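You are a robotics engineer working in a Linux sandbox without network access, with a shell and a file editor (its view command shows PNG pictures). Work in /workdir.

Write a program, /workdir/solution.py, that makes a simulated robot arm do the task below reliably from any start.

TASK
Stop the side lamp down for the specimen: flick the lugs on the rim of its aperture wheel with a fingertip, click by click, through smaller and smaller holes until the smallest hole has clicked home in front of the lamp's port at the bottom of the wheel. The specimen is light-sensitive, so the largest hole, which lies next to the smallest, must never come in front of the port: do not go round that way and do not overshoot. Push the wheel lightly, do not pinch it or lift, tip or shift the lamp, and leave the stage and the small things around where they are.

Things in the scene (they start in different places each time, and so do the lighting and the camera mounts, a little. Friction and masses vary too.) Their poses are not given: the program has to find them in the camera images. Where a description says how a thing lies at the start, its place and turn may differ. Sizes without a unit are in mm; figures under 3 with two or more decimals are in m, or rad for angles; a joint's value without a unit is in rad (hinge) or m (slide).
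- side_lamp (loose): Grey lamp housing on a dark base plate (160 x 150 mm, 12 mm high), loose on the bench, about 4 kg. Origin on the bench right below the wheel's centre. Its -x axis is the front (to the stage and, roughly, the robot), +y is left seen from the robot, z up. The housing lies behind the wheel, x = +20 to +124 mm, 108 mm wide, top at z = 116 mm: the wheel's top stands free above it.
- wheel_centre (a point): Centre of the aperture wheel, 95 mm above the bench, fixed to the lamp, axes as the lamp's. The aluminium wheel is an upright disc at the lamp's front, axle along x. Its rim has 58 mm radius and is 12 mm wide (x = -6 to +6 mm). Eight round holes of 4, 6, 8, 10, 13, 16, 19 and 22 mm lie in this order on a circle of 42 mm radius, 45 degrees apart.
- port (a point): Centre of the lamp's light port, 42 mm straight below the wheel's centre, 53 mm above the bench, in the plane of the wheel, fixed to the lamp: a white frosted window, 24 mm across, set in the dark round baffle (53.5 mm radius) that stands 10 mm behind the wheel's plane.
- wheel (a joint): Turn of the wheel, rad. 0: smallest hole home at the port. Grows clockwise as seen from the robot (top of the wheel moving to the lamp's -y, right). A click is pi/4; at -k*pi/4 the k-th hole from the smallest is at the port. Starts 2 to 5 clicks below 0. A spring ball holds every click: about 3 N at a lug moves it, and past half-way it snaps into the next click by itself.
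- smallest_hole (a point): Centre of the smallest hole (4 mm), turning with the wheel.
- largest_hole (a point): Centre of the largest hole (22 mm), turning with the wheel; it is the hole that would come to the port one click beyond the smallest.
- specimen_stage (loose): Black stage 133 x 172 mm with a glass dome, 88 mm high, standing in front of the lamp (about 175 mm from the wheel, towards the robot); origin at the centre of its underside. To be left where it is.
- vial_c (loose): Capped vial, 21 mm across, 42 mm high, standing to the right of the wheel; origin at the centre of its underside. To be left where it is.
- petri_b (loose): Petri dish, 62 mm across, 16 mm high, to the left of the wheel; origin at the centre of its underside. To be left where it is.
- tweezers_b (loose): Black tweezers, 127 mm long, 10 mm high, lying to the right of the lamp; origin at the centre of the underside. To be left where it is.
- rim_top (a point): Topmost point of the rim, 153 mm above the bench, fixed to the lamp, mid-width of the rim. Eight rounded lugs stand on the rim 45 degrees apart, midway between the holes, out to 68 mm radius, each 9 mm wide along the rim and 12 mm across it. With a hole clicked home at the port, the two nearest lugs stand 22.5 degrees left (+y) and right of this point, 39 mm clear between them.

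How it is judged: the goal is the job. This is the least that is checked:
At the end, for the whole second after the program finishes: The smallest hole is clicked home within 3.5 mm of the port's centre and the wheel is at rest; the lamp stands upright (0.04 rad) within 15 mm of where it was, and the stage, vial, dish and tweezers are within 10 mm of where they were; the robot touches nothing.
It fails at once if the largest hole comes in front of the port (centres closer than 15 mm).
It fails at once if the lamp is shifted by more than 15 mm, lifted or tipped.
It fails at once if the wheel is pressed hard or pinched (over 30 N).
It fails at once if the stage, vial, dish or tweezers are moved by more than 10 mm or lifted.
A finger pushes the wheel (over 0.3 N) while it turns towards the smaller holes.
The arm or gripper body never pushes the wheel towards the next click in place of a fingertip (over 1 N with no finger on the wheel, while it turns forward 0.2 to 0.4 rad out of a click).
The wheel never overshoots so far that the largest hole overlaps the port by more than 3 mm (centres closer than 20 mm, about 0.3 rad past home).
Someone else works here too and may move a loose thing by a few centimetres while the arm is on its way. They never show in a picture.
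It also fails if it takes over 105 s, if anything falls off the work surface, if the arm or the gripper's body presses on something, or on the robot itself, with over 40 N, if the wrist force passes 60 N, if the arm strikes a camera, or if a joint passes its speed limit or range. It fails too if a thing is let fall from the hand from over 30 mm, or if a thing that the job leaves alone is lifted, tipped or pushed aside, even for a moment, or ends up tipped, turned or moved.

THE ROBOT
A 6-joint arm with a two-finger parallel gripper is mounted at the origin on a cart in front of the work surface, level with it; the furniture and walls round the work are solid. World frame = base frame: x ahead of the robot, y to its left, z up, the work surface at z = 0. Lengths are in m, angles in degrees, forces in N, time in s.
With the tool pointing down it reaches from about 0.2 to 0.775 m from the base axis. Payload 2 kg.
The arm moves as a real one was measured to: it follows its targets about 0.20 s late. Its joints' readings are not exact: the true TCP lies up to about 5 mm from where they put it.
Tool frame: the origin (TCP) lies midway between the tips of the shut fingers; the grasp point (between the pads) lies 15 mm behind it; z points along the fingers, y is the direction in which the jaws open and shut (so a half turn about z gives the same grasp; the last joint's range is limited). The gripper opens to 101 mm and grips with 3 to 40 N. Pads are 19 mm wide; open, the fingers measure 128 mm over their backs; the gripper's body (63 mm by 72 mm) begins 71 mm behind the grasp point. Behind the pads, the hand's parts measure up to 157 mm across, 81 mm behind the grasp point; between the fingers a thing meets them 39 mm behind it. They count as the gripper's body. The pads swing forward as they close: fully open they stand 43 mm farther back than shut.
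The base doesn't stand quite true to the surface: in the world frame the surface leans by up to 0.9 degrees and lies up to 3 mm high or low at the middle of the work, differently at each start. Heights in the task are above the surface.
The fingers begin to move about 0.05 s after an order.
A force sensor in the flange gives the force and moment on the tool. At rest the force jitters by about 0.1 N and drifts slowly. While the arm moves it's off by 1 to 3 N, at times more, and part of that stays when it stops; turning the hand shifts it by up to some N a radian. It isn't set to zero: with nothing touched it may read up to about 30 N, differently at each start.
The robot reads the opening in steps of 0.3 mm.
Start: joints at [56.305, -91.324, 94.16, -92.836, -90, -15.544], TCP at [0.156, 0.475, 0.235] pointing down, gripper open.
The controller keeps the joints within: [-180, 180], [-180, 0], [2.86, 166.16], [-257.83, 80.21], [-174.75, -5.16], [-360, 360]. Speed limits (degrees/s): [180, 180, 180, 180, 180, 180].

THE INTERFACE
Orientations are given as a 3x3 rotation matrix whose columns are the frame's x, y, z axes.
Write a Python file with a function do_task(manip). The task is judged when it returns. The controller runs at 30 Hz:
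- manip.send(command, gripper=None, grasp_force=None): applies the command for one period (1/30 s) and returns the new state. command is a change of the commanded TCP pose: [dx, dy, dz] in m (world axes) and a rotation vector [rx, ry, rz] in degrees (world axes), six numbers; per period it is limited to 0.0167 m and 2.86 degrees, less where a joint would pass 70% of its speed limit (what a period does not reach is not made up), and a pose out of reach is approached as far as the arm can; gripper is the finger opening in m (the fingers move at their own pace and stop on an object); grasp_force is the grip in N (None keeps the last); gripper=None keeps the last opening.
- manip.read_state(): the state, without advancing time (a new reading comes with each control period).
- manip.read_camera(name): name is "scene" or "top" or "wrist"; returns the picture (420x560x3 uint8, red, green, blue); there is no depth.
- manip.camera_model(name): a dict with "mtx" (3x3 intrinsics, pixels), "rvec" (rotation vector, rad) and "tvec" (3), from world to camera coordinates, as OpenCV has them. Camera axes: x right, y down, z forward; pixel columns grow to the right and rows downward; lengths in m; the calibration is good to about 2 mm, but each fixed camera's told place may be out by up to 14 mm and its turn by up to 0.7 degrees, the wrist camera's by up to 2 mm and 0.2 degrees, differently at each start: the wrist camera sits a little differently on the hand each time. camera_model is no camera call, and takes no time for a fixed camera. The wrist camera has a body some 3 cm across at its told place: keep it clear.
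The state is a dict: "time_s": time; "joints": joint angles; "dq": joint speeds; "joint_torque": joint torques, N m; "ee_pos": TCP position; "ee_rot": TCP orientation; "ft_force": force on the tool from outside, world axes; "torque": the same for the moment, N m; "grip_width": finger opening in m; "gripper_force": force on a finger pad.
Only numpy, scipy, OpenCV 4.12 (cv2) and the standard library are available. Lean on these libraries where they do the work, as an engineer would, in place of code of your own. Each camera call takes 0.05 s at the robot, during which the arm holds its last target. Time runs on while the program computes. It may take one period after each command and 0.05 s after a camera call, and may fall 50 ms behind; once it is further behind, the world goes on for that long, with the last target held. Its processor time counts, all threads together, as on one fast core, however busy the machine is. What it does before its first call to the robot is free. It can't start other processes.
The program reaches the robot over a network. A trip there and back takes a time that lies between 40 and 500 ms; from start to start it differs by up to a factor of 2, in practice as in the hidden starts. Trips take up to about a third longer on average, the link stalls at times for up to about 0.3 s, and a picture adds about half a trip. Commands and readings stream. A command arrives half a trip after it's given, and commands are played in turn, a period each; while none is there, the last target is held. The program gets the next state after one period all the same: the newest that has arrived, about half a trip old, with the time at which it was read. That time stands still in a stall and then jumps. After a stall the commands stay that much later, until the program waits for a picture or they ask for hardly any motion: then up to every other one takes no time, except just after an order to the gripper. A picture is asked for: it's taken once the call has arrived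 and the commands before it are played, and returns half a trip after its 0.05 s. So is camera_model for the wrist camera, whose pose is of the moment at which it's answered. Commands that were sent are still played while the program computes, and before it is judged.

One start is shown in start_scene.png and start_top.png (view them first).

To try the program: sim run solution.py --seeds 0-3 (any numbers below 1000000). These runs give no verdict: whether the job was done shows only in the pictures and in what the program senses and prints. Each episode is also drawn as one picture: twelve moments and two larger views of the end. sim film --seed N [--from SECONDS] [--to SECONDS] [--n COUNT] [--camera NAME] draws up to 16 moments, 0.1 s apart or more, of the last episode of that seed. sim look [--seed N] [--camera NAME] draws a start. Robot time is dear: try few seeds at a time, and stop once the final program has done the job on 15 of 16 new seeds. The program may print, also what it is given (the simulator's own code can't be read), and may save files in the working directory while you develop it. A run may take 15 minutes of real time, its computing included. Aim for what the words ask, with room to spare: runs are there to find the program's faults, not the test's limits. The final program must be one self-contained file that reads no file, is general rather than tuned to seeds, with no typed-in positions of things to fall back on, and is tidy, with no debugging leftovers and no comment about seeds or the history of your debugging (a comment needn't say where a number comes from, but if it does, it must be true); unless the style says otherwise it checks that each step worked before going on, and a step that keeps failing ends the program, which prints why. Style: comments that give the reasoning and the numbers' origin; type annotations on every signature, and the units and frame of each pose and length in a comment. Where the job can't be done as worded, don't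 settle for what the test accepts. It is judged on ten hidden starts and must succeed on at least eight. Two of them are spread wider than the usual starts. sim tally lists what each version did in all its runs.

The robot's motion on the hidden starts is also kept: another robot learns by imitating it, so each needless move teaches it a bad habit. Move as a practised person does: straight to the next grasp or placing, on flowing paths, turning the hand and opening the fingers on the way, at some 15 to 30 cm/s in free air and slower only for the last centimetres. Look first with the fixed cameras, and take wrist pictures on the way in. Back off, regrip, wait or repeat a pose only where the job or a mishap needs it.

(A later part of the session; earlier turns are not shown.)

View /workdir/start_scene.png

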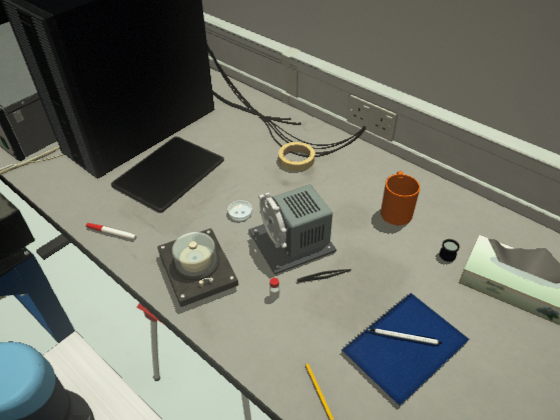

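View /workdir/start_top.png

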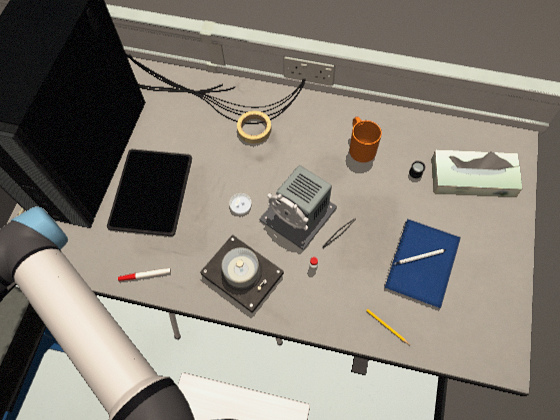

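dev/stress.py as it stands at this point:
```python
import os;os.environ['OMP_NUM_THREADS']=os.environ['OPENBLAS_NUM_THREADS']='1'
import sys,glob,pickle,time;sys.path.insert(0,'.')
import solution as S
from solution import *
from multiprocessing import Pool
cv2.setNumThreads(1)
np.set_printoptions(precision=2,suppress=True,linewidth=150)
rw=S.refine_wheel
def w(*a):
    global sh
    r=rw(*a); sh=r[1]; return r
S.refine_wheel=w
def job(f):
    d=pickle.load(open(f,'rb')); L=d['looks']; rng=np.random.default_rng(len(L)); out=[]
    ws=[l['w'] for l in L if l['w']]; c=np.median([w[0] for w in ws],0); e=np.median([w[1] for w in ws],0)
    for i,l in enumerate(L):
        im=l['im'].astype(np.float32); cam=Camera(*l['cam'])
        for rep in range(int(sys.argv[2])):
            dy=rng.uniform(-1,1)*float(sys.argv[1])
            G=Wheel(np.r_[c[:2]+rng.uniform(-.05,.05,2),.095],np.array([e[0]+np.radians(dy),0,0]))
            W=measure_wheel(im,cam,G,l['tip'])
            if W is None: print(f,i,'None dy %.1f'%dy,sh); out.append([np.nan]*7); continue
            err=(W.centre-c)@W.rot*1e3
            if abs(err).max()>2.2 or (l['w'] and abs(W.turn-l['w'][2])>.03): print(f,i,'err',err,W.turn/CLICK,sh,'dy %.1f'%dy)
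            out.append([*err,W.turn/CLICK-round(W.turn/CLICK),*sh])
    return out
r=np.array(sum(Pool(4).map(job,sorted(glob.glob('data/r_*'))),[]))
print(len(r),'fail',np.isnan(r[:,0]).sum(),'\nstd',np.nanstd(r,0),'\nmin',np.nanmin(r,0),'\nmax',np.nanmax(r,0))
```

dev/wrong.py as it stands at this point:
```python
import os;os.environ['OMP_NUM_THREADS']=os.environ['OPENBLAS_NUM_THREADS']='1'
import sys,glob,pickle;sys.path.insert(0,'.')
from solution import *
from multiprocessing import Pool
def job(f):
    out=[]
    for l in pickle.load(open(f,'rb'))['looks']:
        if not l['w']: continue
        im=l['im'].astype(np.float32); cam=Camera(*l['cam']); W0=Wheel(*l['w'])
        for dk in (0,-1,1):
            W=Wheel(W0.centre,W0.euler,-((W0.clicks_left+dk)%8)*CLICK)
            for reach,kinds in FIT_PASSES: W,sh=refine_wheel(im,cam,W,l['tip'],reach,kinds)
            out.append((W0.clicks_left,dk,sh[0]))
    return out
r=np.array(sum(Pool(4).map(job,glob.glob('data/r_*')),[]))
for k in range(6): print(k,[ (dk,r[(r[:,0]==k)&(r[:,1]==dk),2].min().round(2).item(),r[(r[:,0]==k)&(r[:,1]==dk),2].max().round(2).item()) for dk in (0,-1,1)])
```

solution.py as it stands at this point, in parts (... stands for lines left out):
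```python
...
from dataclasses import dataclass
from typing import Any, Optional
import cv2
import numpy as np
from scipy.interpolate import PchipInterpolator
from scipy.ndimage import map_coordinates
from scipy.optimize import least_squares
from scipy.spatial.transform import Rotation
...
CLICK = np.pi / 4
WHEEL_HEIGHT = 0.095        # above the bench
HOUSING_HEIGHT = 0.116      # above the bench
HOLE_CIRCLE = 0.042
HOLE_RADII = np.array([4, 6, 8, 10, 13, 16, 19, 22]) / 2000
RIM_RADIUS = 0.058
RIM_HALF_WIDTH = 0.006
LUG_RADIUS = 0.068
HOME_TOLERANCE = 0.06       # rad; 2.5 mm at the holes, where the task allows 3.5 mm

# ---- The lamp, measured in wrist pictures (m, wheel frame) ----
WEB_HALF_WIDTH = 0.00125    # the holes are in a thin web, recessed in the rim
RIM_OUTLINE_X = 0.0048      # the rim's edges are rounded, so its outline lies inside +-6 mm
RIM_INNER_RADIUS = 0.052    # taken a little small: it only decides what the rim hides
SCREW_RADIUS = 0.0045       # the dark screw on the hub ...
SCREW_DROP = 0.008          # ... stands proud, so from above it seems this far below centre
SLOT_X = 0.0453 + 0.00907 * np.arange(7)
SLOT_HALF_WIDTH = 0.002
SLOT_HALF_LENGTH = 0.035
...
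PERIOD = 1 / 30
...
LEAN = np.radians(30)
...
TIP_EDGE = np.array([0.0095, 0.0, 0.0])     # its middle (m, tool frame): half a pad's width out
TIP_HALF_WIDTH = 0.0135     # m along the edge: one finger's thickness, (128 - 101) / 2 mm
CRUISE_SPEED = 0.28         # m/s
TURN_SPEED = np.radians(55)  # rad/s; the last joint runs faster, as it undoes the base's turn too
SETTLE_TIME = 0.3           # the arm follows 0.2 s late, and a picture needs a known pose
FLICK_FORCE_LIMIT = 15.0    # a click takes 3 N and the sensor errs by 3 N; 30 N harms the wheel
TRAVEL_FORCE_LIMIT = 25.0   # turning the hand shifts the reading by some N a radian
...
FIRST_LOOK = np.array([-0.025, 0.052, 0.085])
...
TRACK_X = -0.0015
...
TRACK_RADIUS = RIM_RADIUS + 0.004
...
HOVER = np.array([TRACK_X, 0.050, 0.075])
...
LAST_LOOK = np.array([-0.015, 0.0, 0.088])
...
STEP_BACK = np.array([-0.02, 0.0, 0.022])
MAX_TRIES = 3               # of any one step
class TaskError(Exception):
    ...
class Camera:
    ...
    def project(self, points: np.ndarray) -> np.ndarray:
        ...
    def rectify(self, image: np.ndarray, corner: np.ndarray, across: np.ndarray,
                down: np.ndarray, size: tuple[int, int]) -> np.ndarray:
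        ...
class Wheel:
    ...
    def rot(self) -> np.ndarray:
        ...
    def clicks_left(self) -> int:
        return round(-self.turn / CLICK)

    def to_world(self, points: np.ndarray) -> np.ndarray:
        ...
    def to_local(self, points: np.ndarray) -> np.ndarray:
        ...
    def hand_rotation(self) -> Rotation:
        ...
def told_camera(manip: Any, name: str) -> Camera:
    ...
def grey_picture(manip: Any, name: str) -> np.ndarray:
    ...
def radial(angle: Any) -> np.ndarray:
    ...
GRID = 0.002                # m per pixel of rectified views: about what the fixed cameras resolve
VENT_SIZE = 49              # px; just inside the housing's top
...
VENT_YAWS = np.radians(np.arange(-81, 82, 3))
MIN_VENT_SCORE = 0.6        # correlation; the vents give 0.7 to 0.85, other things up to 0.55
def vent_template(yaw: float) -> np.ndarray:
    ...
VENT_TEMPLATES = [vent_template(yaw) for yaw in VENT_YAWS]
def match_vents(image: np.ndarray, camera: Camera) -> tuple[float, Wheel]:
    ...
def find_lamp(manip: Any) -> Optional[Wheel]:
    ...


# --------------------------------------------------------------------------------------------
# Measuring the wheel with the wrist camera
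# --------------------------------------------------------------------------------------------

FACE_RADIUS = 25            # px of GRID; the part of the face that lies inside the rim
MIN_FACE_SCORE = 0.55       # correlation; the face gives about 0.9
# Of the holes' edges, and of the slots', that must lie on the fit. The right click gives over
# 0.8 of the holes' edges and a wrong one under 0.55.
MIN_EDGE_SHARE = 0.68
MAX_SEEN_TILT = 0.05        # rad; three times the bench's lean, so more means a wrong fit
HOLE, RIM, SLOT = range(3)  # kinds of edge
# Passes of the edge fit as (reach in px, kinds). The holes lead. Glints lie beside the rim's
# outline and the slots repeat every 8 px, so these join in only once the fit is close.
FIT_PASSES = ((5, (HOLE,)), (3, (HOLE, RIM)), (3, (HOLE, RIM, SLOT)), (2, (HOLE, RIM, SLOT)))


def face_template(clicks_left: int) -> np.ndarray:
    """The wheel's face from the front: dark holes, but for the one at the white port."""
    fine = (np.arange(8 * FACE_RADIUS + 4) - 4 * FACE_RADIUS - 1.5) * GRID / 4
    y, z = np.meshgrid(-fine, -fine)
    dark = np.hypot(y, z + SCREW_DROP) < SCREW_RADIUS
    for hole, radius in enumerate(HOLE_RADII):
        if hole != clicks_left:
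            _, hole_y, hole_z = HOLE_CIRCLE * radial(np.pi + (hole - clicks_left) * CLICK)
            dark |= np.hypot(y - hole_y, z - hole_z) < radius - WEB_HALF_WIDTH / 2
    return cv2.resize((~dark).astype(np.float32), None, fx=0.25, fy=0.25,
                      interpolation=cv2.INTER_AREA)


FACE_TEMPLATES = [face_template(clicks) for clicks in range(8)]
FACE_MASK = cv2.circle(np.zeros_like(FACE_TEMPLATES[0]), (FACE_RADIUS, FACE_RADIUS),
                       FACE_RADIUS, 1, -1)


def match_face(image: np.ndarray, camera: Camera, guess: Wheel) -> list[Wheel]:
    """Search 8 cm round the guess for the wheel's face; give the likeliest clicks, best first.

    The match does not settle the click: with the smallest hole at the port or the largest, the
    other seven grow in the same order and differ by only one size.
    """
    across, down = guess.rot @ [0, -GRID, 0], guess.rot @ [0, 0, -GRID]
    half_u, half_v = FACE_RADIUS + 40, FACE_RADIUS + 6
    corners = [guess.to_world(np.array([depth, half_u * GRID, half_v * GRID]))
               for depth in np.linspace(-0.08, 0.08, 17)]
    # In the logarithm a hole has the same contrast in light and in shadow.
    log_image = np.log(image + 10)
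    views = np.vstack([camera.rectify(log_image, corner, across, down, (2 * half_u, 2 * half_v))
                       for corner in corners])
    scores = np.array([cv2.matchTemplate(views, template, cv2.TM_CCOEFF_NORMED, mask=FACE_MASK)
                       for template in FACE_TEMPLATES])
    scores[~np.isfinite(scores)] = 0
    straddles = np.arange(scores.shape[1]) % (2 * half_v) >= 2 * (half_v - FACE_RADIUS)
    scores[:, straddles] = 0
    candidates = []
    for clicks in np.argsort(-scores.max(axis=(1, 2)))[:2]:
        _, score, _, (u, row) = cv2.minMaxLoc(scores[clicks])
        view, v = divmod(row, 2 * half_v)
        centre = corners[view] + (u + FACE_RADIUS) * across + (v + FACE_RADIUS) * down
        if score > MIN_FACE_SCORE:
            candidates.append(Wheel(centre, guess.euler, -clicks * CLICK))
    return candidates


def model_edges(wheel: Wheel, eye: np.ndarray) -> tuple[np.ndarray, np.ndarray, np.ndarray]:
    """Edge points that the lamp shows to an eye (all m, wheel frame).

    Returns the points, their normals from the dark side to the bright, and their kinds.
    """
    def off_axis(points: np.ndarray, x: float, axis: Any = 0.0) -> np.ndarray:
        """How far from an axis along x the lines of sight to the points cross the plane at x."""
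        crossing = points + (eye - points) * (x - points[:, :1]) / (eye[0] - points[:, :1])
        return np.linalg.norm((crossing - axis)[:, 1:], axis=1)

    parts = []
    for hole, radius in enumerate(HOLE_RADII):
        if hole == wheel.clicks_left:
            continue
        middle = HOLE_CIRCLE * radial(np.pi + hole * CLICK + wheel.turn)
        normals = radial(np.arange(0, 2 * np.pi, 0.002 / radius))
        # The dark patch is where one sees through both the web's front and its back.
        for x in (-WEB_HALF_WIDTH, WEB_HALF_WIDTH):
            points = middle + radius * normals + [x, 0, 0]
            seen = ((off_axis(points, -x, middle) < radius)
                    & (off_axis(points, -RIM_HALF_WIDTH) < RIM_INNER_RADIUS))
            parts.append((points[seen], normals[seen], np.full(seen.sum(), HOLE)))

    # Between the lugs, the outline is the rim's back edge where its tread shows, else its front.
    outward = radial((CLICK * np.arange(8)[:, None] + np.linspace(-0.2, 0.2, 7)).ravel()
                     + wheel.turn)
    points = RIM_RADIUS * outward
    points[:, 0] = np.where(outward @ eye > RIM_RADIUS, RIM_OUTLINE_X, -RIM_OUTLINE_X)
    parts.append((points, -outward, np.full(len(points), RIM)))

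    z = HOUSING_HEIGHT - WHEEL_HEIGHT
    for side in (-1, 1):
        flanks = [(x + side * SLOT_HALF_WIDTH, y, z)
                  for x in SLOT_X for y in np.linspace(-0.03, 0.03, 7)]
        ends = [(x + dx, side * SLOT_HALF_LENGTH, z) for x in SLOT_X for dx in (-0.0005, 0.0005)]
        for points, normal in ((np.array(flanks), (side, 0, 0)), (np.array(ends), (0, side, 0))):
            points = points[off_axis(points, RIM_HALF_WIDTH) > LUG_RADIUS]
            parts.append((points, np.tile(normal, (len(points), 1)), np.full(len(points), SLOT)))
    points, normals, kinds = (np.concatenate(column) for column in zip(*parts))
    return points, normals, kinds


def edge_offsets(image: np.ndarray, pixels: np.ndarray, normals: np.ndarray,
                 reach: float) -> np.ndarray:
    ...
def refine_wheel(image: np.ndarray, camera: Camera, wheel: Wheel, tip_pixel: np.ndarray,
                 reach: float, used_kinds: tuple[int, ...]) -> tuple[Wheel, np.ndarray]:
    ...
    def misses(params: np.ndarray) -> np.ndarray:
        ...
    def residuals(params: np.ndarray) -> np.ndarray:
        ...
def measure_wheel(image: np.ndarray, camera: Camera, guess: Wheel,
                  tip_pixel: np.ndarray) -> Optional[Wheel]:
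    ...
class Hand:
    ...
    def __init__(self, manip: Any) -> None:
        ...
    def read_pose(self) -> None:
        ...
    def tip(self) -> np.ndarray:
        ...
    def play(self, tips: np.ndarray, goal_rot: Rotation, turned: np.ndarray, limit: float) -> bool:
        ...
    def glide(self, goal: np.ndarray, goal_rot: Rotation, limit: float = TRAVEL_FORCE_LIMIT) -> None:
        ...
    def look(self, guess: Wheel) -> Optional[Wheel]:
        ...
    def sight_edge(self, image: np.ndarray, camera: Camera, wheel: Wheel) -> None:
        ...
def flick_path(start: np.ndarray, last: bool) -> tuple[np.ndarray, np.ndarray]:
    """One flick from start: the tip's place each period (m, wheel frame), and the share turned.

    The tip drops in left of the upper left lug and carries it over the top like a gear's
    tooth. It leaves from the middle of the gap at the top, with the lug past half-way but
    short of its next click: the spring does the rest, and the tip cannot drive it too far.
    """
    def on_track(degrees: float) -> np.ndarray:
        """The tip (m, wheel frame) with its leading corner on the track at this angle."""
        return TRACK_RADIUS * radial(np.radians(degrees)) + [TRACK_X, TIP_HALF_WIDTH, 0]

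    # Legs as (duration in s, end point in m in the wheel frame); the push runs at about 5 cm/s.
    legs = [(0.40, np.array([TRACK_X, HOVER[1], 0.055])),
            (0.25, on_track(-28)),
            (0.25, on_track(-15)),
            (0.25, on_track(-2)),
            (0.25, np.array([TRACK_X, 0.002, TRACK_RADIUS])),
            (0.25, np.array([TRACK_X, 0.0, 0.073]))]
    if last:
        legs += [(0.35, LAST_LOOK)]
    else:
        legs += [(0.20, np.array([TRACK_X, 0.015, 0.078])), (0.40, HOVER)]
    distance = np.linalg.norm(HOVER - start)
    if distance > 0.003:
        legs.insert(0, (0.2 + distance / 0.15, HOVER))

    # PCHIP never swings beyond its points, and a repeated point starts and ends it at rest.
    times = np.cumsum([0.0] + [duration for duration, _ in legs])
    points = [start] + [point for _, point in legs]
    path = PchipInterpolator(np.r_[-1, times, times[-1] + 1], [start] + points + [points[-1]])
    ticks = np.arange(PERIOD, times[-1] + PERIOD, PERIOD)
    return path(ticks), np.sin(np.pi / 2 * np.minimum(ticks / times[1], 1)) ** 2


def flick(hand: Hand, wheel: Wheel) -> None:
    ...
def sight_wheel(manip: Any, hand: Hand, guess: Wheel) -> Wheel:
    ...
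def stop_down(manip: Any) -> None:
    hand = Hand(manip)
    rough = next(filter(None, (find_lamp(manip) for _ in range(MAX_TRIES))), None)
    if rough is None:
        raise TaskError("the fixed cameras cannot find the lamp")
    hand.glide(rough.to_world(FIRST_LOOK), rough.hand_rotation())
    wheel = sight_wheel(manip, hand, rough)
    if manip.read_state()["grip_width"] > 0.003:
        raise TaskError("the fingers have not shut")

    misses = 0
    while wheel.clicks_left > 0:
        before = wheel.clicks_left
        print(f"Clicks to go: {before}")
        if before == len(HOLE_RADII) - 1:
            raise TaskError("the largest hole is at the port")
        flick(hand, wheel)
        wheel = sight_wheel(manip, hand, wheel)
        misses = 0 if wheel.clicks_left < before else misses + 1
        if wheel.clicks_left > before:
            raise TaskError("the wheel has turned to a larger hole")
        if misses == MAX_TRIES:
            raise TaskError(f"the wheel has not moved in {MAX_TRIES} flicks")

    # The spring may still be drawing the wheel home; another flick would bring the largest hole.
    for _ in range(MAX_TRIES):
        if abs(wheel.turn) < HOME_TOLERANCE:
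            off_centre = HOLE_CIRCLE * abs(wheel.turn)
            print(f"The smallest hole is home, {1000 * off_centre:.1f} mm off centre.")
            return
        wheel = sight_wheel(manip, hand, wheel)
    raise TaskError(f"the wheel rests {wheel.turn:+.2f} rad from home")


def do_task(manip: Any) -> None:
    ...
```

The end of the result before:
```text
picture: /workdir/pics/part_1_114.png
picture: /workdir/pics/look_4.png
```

```bash
cd /workdir; python3 -c "
import cv2;im=cv2.imread('pics/look_4.png');cv2.imwrite('pics/a.png',cv2.resize(im[150:320,220:390],None,fx=5,fy=5,interpolation=cv2.INTER_CUBIC))"
```

View /workdir/pics/a.png

View /workdir/pics/part_1_114.png

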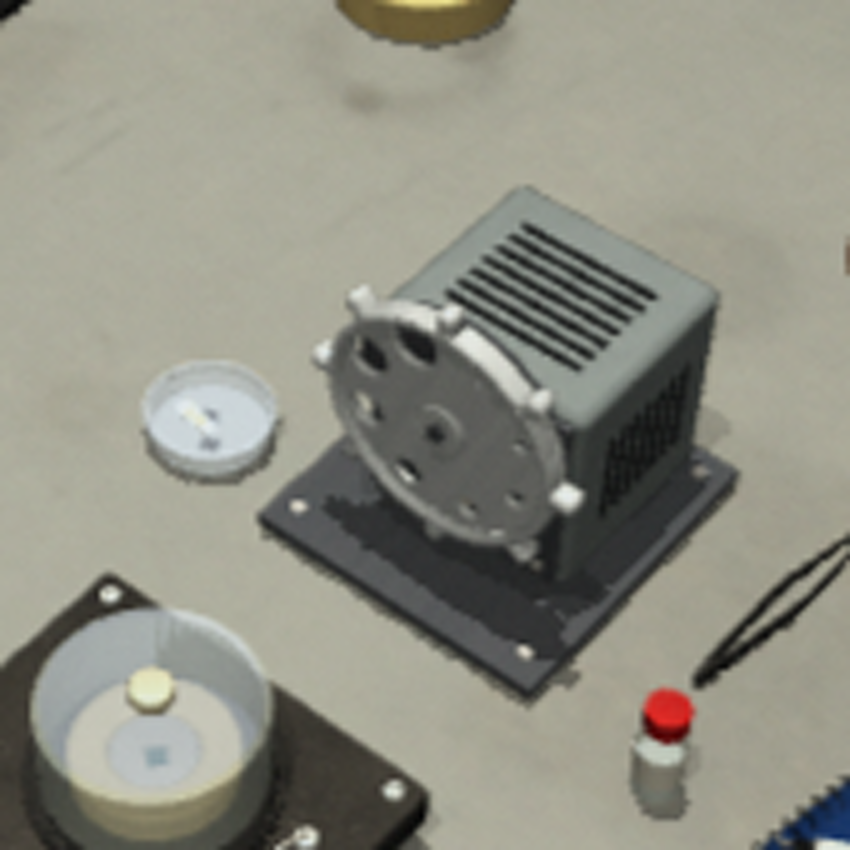

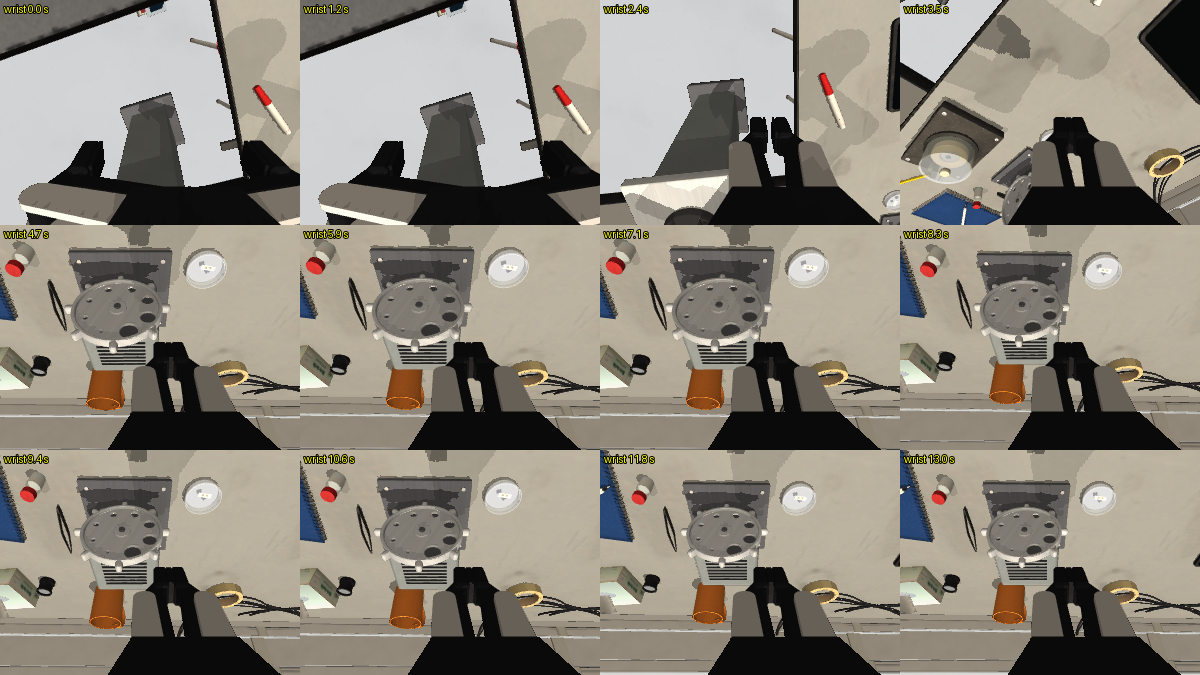

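```bash
cd /workdir; python3 - <<'E'
s=open('solution.py').read()
def rep(a,b):
    global s
    assert a in s,a
    s=s.replace(a,b)
rep("HOME_TOLERANCE =","PORT = np.array([0.0, 0.0, -HOLE_CIRCLE])\nPORT_RADIUS = 0.012\nHOME_TOLERANCE =")
rep('''        return round(-self.turn / CLICK)
''','''        """Flicks to go: a wheel balanced between two clicks takes one to reach the next."""
        return int(np.ceil(-self.turn / CLICK - 0.25))
''')
a=s.index("def face_template"); b=s.index("FACE_MASK =")
s=s[:a]+'''def hole_centres(turn: float) -> np.ndarray:
    """The holes' centres (m, wheel frame), smallest first, at this turn of the wheel (rad)."""
    return HOLE_CIRCLE * radial(np.pi + CLICK * np.arange(len(HOLE_RADII)) + turn)


def face_template(turn: float) -> np.ndarray:
    """The wheel's face from the front at this turn (rad): holes dark, but for the white port."""
    fine = (np.arange(8 * FACE_RADIUS + 4) - 4 * FACE_RADIUS - 1.5) * GRID / 4
    y, z = np.meshgrid(-fine, -fine)
    dark = np.hypot(y, z + SCREW_DROP) < SCREW_RADIUS
    for (_, hole_y, hole_z), radius in zip(hole_centres(turn), HOLE_RADII):
        dark |= np.hypot(y - hole_y, z - hole_z) < radius - WEB_HALF_WIDTH / 2
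    dark &= np.hypot(y - PORT[1], z - PORT[2]) > PORT_RADIUS
    return cv2.resize((~dark).astype(np.float32), None, fx=0.25, fy=0.25,
                      interpolation=cv2.INTER_AREA)


# The wheel rests in a click, or half-way between two, where the spring pulls neither way.
REST_TURNS = -CLICK * np.arange(0, 8, 0.5)
FACE_TEMPLATES = [face_template(turn) for turn in REST_TURNS]
'''+s[b:]
rep('''    for clicks in np.argsort(-scores.max(axis=(1, 2)))[:2]:
        _, score, _, (u, row) = cv2.minMaxLoc(scores[clicks])''','''    for rest in np.argsort(-scores.max(axis=(1, 2)))[:3]:
        _, score, _, (u, row) = cv2.minMaxLoc(scores[rest])''')
rep("guess.euler, -clicks * CLICK))","guess.euler, REST_TURNS[rest]))")
rep("give the likeliest clicks, best first","give the likeliest turns, best first")
rep('''    for hole, radius in enumerate(HOLE_RADII):
        if hole == wheel.clicks_left:
            continue
        middle = HOLE_CIRCLE * radial(np.pi + hole * CLICK + wheel.turn)
''','''    for middle, radius in zip(hole_centres(wheel.turn), HOLE_RADII):
''')
rep('''        # The dark patch is where one sees through both the web's front and its back.
''','''        # The dark patch is where one sees through the web's front and back, and not the port.
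''')
rep('''                    & (off_axis(points, -RIM_HALF_WIDTH) < RIM_INNER_RADIUS))''','''                    & (off_axis(points, -RIM_HALF_WIDTH) < RIM_INNER_RADIUS)
                    & (off_axis(points, x, PORT) > PORT_RADIUS))''')
rep("if before == len(HOLE_RADII) - 1:","if before >= len(HOLE_RADII) - 1:")
rep('''short of its next click: the spring does the rest, and the tip cannot drive it too far.
''','''short of its next click: the spring does the rest, and the tip cannot drive it too far.
    The same path tips over a wheel balanced between clicks: it passes 5 mm above the lug at
    the upper left and meets the one on top.
''')
open('solution.py','w').write(s)
E
cat solution.py dev/wrap.py > dev/_run.py; for n in 114 106; do sim run dev/_run.py --seeds $n | grep -v "printed" | sed 's/array//g'; done
```

```text
seed 114: ran (20.04 s, 1.11 s of it while the program computed)
  peaks (forces smoothed over 0.04 s; joint_speed as a share of its limit): {'wrist_N': 4.54, 'joint_speed': 0.52}
      t 5.3 n 1 [0.97 0.68 1.  ] (([ 559.8, -102.1,   96.6]), 'd', ([11.2, -3.3,  1.6]), ([ 2.2, -0.4, -0.7]), -3.506) tip 214.7
    Clicks to go: 4
      t 9.0 n 1 [0.98 0.59 1.  ] (([ 559.3, -100.3,   96.6]), 'd', ([-0.5,  1.7, -0. ]), ([ 2.1, -0.4, -0.6]), -2.997) tip 214.6
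    Clicks to go: 3
      t 12.3 n 1 [0.94 0.57 1.  ] (([ 559.4, -100.8,   96.6]), 'd', ([ 0.1, -0.4, -0. ]), ([ 2.2, -0.4, -0.5]), -2.0) tip 214.6
    Clicks to go: 2
      t 15.6 n 1 [0.88 0.57 1.  ] (([ 559.4, -100.7,   96.5]), 'd', ([ 0. ,  0.1, -0. ]), ([ 2.2, -0.4, -0.6]), -1.001) tip 214.6
    Clicks to go: 1
      t 18.6 n 1 [0.93 0.71 1.  ] (([ 559.1, -101.7,   97. ]), 'd', ([-0.3, -1. ,  0.4]), ([ 2.3, -0.4, -0.4]), -0.004) tip 214.7
    The smallest hole is home, 0.1 mm off centre.
seed 114 drawn, picture: /workdir/pics/film_42_114.png
1 run
seed 106: ran (22.67 s, 1.22 s of it while the program computed)
  peaks (forces smoothed over 0.04 s; joint_speed as a share of its limit): {'wrist_N': 4.26, 'joint_speed': 0.43}
      t 5.0 n 1 [0.94 0.75 1.  ] (([630.7,  23.2,  99.3]), 'd', ([2.4, 4.8, 4.3]), ([-9.2, -0.7,  0.7]), -5.001) tip 214.7
    Clicks to go: 5
      t 8.6 n 1 [0.98 0.73 1.  ] (([629.5,  25.2,  99.1]), 'd', ([-1.3,  2. , -0.2]), ([-9.5, -0.6,  0.6]), -3.998) tip 213.5
    Clicks to go: 4
      t 11.8 n 1 [0.98 0.73 1.  ] (([629.2,  25.2,  99.4]), 'd', ([-0.3,  0.1,  0.3]), ([-9.5, -0.5,  0.5]), -2.995) tip 213.5
    Clicks to go: 3
      t 15.1 n 1 [0.97 0.71 1.  ] (([629.2,  26.2,  99.5]), 'd', ([0. , 1. , 0.1]), ([-9.5, -0.5,  0.7]), -1.999) tip 213.5
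    Clicks to go: 2
      t 18.3 n 1 [0.92 0.73 0.97] (([629.2,  25.1,  99.4]), 'd', ([-0. , -1.1, -0.1]), ([-9.5, -0.5,  0.6]), -1.001) tip 213.5
    Clicks to go: 1
      t 21.2 n 1 [0.94 0.68 1.  ] (([627.9,  24.3, 100.9]), 'd', ([-1.2, -0.8,  1.5]), ([-9.3, -0.6,  1. ]), -0.008) tip 213.5
    The smallest hole is home, 0.3 mm off centre.
seed 106 drawn, picture: /workdir/pics/film_43_106.png
1 run
```

```bash
cd /workdir; cat > dev/ncc.py <<'E'
import os;os.environ['OMP_NUM_THREADS']=os.environ['OPENBLAS_NUM_THREADS']='1'
import sys,glob,pickle;sys.path.insert(0,'.')
from solution import *
from multiprocessing import Pool
cv2.setNumThreads(1)
np.set_printoptions(precision=2,suppress=True,linewidth=150)
def sc(image,camera,guess,mode):
    across, down = guess.rot @ [0, -GRID, 0], guess.rot @ [0, 0, -GRID]
    hu, hv = FACE_RADIUS + 40, FACE_RADIUS + 6
    corners = [guess.to_world(np.array([d, hu * GRID, hv * GRID])) for d in np.linspace(-0.08, 0.08, 17)]
    L=np.log(image+10)
    v=np.vstack([camera.rectify(L,c,across,down,(2*hu,2*hv)) for c in corners])
    if mode==1: v=-cv2.morphologyEx(v,cv2.MORPH_BLACKHAT,np.ones((13,13),np.uint8))
    if mode==2: v=np.minimum(v-cv2.medianBlur((v*45).astype(np.uint8),21).astype(np.float32)/45,0)
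    if mode==3: v=-cv2.morphologyEx(v,cv2.MORPH_BLACKHAT,cv2.getStructuringElement(cv2.MORPH_ELLIPSE,(13,13)))
    s=np.array([cv2.matchTemplate(v,t,cv2.TM_CCOEFF_NORMED,mask=FACE_MASK) for t in FACE_TEMPLATES]); s[~np.isfinite(s)]=0
    s[:,np.arange(s.shape[1])%(2*hv)>=2*(hv-FACE_RADIUS)]=0
    return s.max(axis=(1,2))
def job(f):
    out=[]
    for l in pickle.load(open(f,'rb'))['looks']:
        if not l['w']: continue
        im=l['im'].astype(np.float32); cam=Camera(*l['cam']); k=round(-l['w'][2]/CLICK*2); row=[]
        for m in range(4):
            s=sc(im,cam,Wheel(*l['guess']),m); row+=[s[k],s[k]-np.delete(s,k).max()]
        out.append(row)
    return out
r=np.array(sum(Pool(4).map(job,glob.glob('data/r_*')),[]))
print(len(r),'\nmin',r.min(0),'\nmed',np.median(r,0)); print(r[np.argsort(r[:,0])[:5]])
E
python3 dev/ncc.py
```

```text
67 
min [ 0.62 -0.02  0.79 -0.    0.83 -0.01  0.84 -0.  ] 
med [0.9  0.19 0.9  0.19 0.91 0.19 0.91 0.2 ]
[[ 0.62  0.06  0.84  0.18  0.83  0.17  0.84  0.18]
 [ 0.62  0.05  0.84  0.16  0.87  0.16  0.86  0.14]
 [ 0.67  0.08  0.86  0.14  0.88  0.18  0.89  0.17]
 [ 0.71  0.12  0.89  0.17  0.9   0.19  0.92  0.19]
 [ 0.72  0.02  0.86  0.    0.88 -0.01  0.87  0.  ]]
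```

```bash
cd /workdir; python3 - <<'E'
s=open('solution.py').read()
a='''                       for corner in corners])
'''
assert s.count(a)==1
s=s.replace(a,a+'''    # Keep only dark patches no wider than a hole, so that the arm's shadow does not count.
    views = -cv2.morphologyEx(views, cv2.MORPH_BLACKHAT, HOLE_KERNEL)
''')
s=s.replace("MIN_FACE_SCORE = 0.55 ","HOLE_KERNEL = cv2.getStructuringElement(cv2.MORPH_ELLIPSE, (13, 13))    # 26 mm: above any hole\nMIN_FACE_SCORE = 0.55 ")
open('solution.py','w').write(s)
E
python3 dev/stress.py 15 3; sed -i 's/-((W0.clicks_left+dk)%8)\*CLICK/-((round(-2*W0.turn\/CLICK)\/2+dk)%8)*CLICK/' dev/wrong.py; python3 dev/wrong.py; awk 'length>101{print FILENAME": "FNR}' solution.py
```

```text
204 fail 0 
std [0.45 0.64 0.38 0.06 0.04 0.1  0.  ] 
min [-1.33 -1.67 -0.28 -0.02  0.86  0.36  0.96] 
max [1.81 1.56 1.86 0.49 1.   0.89 1.  ]
0 [(0, 0.86, 0.95), (-1, 0.38, 0.53), (1, 0.33, 0.46)]
1 [(0, 0.87, 0.93), (-1, 0.23, 0.34), (1, 0.32, 0.47)]
2 [(0, 0.94, 0.99), (-1, 0.27, 0.32), (1, 0.29, 0.45)]
3 [(0, 0.96, 1.0), (-1, 0.31, 0.39), (1, 0.35, 0.43)]
4 [(0, 0.94, 1.0), (-1, 0.33, 0.4), (1, 0.29, 0.46)]
5 [(0, 0.91, 0.95), (-1, 0.38, 0.42), (1, 0.32, 0.37)]
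```

```bash
cd /workdir; for r in 200-207 208-215; do sim run solution.py --seeds $r | grep -v "printed\|drawn" | sed 's/(forces smoothed.*limit)//; s/Clicks to go: //' | tr '\n' ' ' | sed 's/seed \([0-9]*\):/\nseed \1:/g; s/  */ /g'; done; echo; python3 - <<'E'
import cv2,glob,numpy as np
o=[];w=[]
for n in range(200,216):
    f=glob.glob(f'/workdir/pics/film_*_{n}.png')[0]
    im=cv2.imread(f); a=im[:225,:300]; b=im[450:675,900:]
    g=lambda x:cv2.cvtColor(x,cv2.COLOR_BGR2GRAY)
    x=cv2.resize(np.dstack([g(a),g(a),g(b)])[50:200,70:260],None,fx=2.2,fy=2.2); cv2.putText(x,str(n),(5,20),0,.6,(0,255,255),2); o.append(x)
    x=cv2.resize(im[705:925,180:470],None,fx=1.4,fy=1.4); cv2.putText(x,str(n),(5,20),0,.6,(0,255,255),2); w.append(x)
for nm,o in (('a',o),('b',w)): cv2.imwrite(f'/workdir/pics/{nm}.png',np.vstack([np.hstack(o[i:i+4]) for i in (0,4,8,12)]))
E
sim tally | tail -3
```

View /workdir/pics/b.png

View /workdir/pics/a.png

```text

seed 200: ran (23.0 s, 1.3 s of it while the program computed) peaks : {'wrist_N': 5.02, 'joint_speed': 0.42} 5 4 3 2 1 The smallest hole is home, 0.2 mm off centre. 
seed 201: ran (13.92 s, 0.72 s of it while the program computed) peaks : {'wrist_N': 5.94, 'joint_speed': 0.48} 2 1 The smallest hole is home, 0.1 mm off centre. 
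seed 202: ran (22.22 s, 1.3 s of it while the program computed) peaks : {'wrist_N': 5.74, 'joint_speed': 0.48} 5 4 3 2 1 The smallest hole is home, 0.1 mm off centre. 
seed 203: ran (15.78 s, 0.9 s of it while the program computed) peaks : {'wrist_N': 3.49, 'joint_speed': 0.39} 3 2 1 The smallest hole is home, 0.3 mm off centre. 
seed 204: ran (19.7 s, 1.18 s of it while the program computed) peaks : {'wrist_N': 4.3, 'joint_speed': 0.44} 4 3 2 1 The smallest hole is home, 0.1 mm off centre. 
seed 205: ran (22.91 s, 1.28 s of it while the program computed) peaks : {'wrist_N': 4.31, 'joint_speed': 0.36} 5 4 3 2 1 The smallest hole is home, 0.2 mm off centre. 
seed 206: ran (17.84 s, 0.88 s of it while the program computed) peaks : {'wrist_N': 5.39, 'joint_speed': 0.49} 3 2 1 The smallest hole is home, 0.1 mm off centre. 
seed 207: ran (20.33 s, 1.11 s of it while the program computed) peaks : {'wrist_N': 6.7, 'joint_speed': 0.51} 4 3 2 1 The smallest hole is home, 0.0 mm off centre. 8 run 
seed 208: ran (23.64 s, 1.37 s of it while the program computed) peaks : {'wrist_N': 3.88, 'joint_speed': 0.49} 5 4 3 2 1 The smallest hole is home, 0.0 mm off centre. 
seed 209: ran (22.18 s, 1.2 s of it while the program computed) peaks : {'wrist_N': 4.1, 'joint_speed': 0.47} 5 4 3 2 1 The smallest hole is home, 0.1 mm off centre. 
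seed 210: ran (14.23 s, 0.8 s of it while the program computed) peaks : {'wrist_N': 3.9, 'joint_speed': 0.47} 2 1 The smallest hole is home, 0.1 mm off centre. 
seed 211: ran (23.87 s, 1.32 s of it while the program computed) peaks : {'wrist_N': 6.58, 'joint_speed': 0.51} 5 4 3 2 1 The smallest hole is home, 0.1 mm off centre. 
seed 212: ran (19.52 s, 1.18 s of it while the program computed) peaks : {'wrist_N': 6.71, 'joint_speed': 0.54} 4 3 2 1 The smallest hole is home, 0.1 mm off centre. 
seed 213: ran (20.32 s, 1.14 s of it while the program computed) peaks : {'wrist_N': 3.32, 'joint_speed': 0.39} 4 3 2 1 The smallest hole is home, 0.0 mm off centre. 
seed 214: ran (17.11 s, 0.98 s of it while the program computed) peaks : {'wrist_N': 4.63, 'joint_speed': 0.42} 3 2 1 The smallest hole is home, 0.1 mm off centre. 
seed 215: ran (15.88 s, 0.96 s of it while the program computed) peaks : {'wrist_N': 4.62, 'joint_speed': 0.48} 3 2 1 The smallest hole is home, 0.0 mm off centre. 8 run 
version 9, solution.py: 16 runs, on seeds 100-115; peak wrist force 6 N, highest fall 0 mm, largest shift of a thing to be left alone 0 mm
version 10, dev/_run.py: 2 runs, on seeds 106,114; peak wrist force 4 N, highest fall 0 mm, largest shift of a thing to be left alone 0 mm
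version 11, solution.py as it stands: 16 runs, on seeds 200-215; peak wrist force 7 N, highest fall 0 mm, largest shift of a thing to be left alone 0 mm
```

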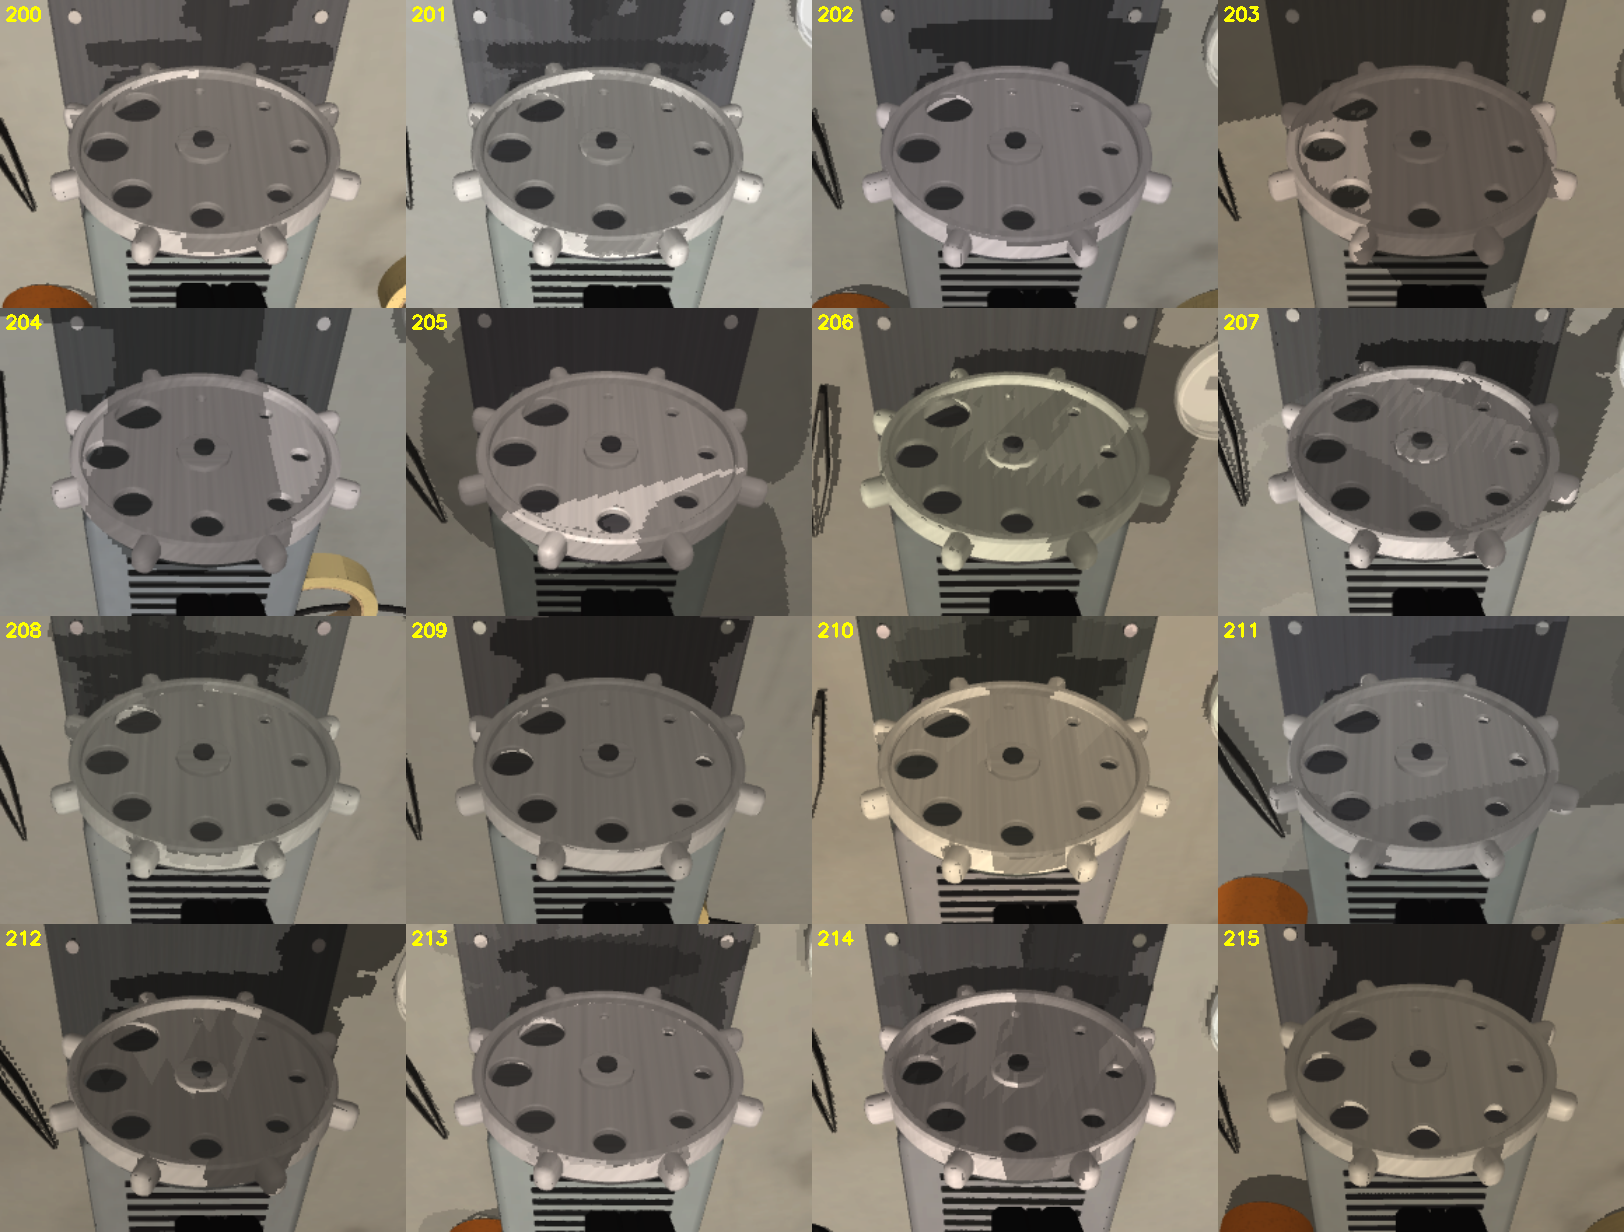

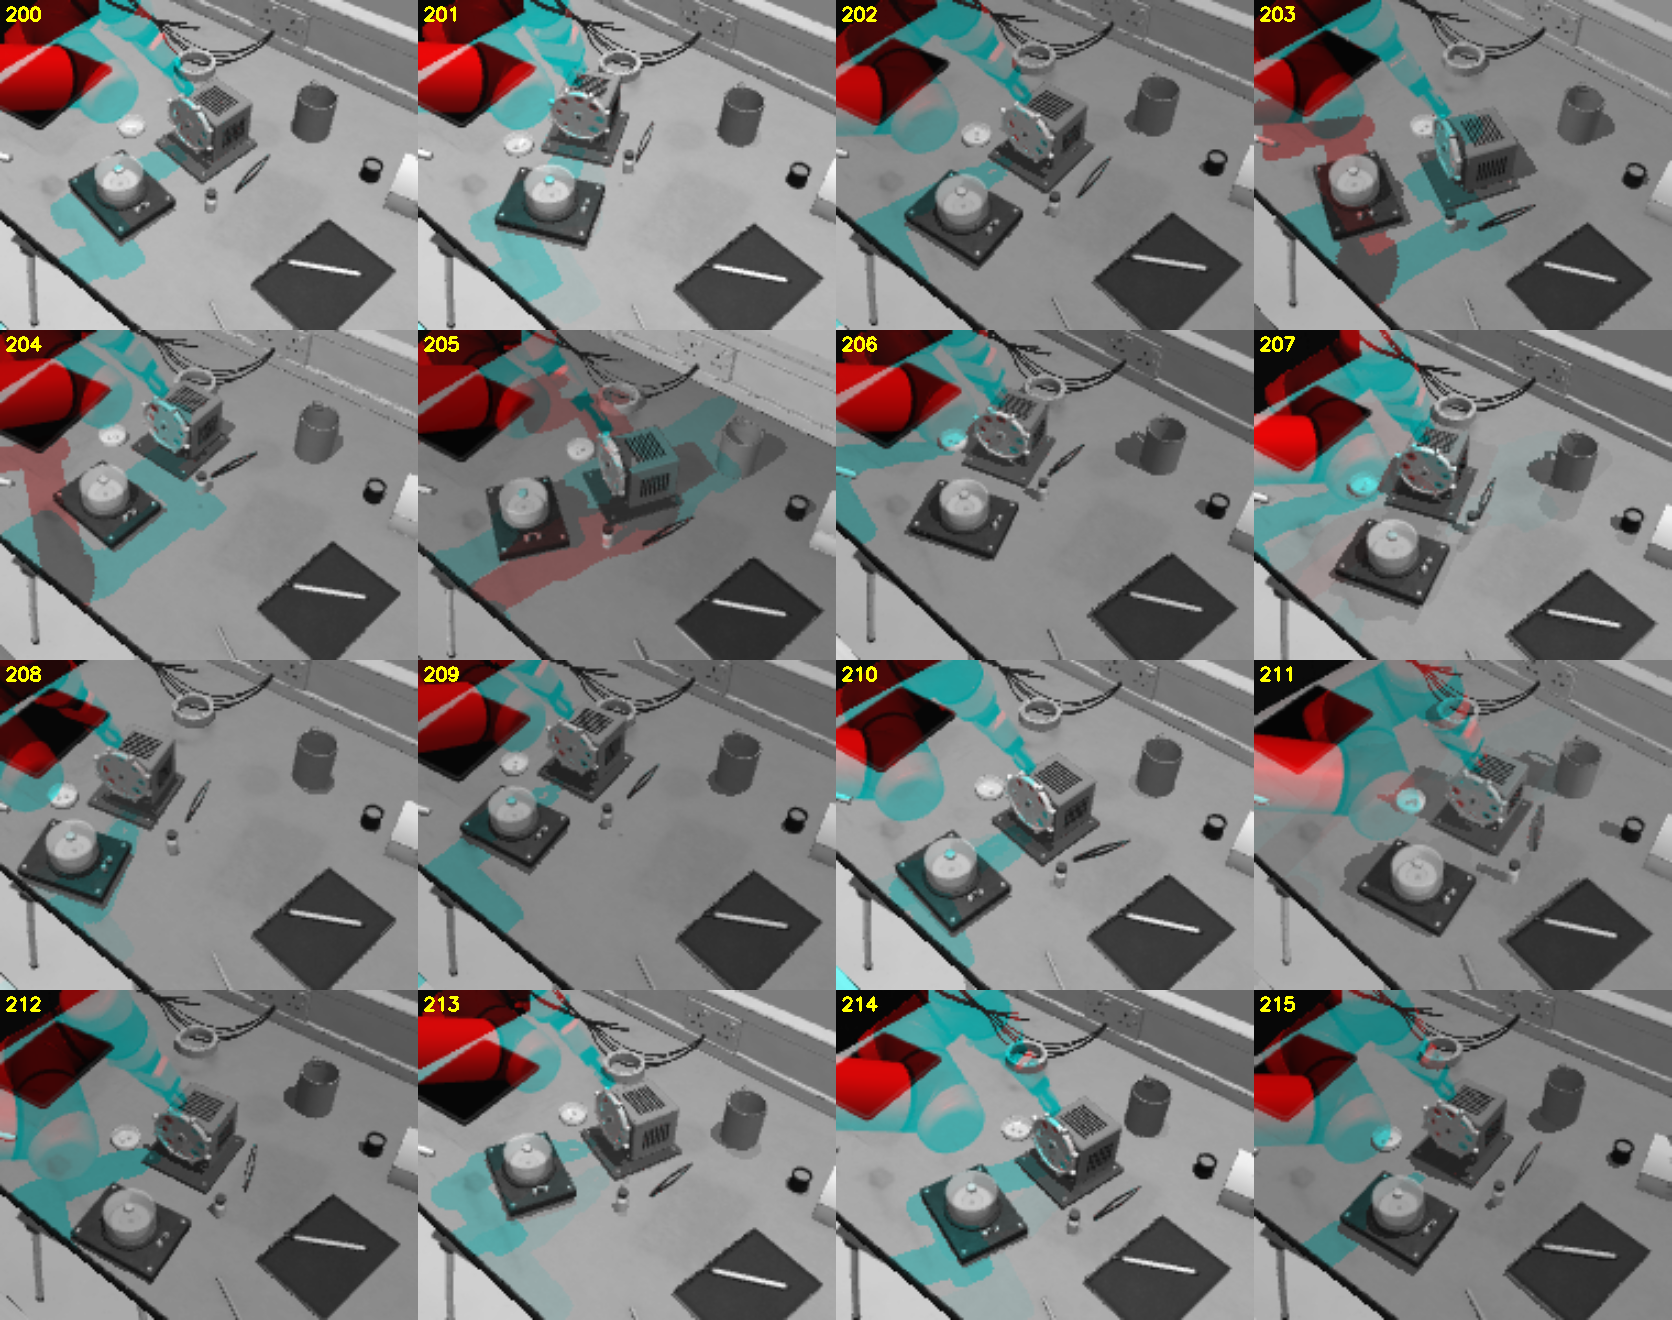

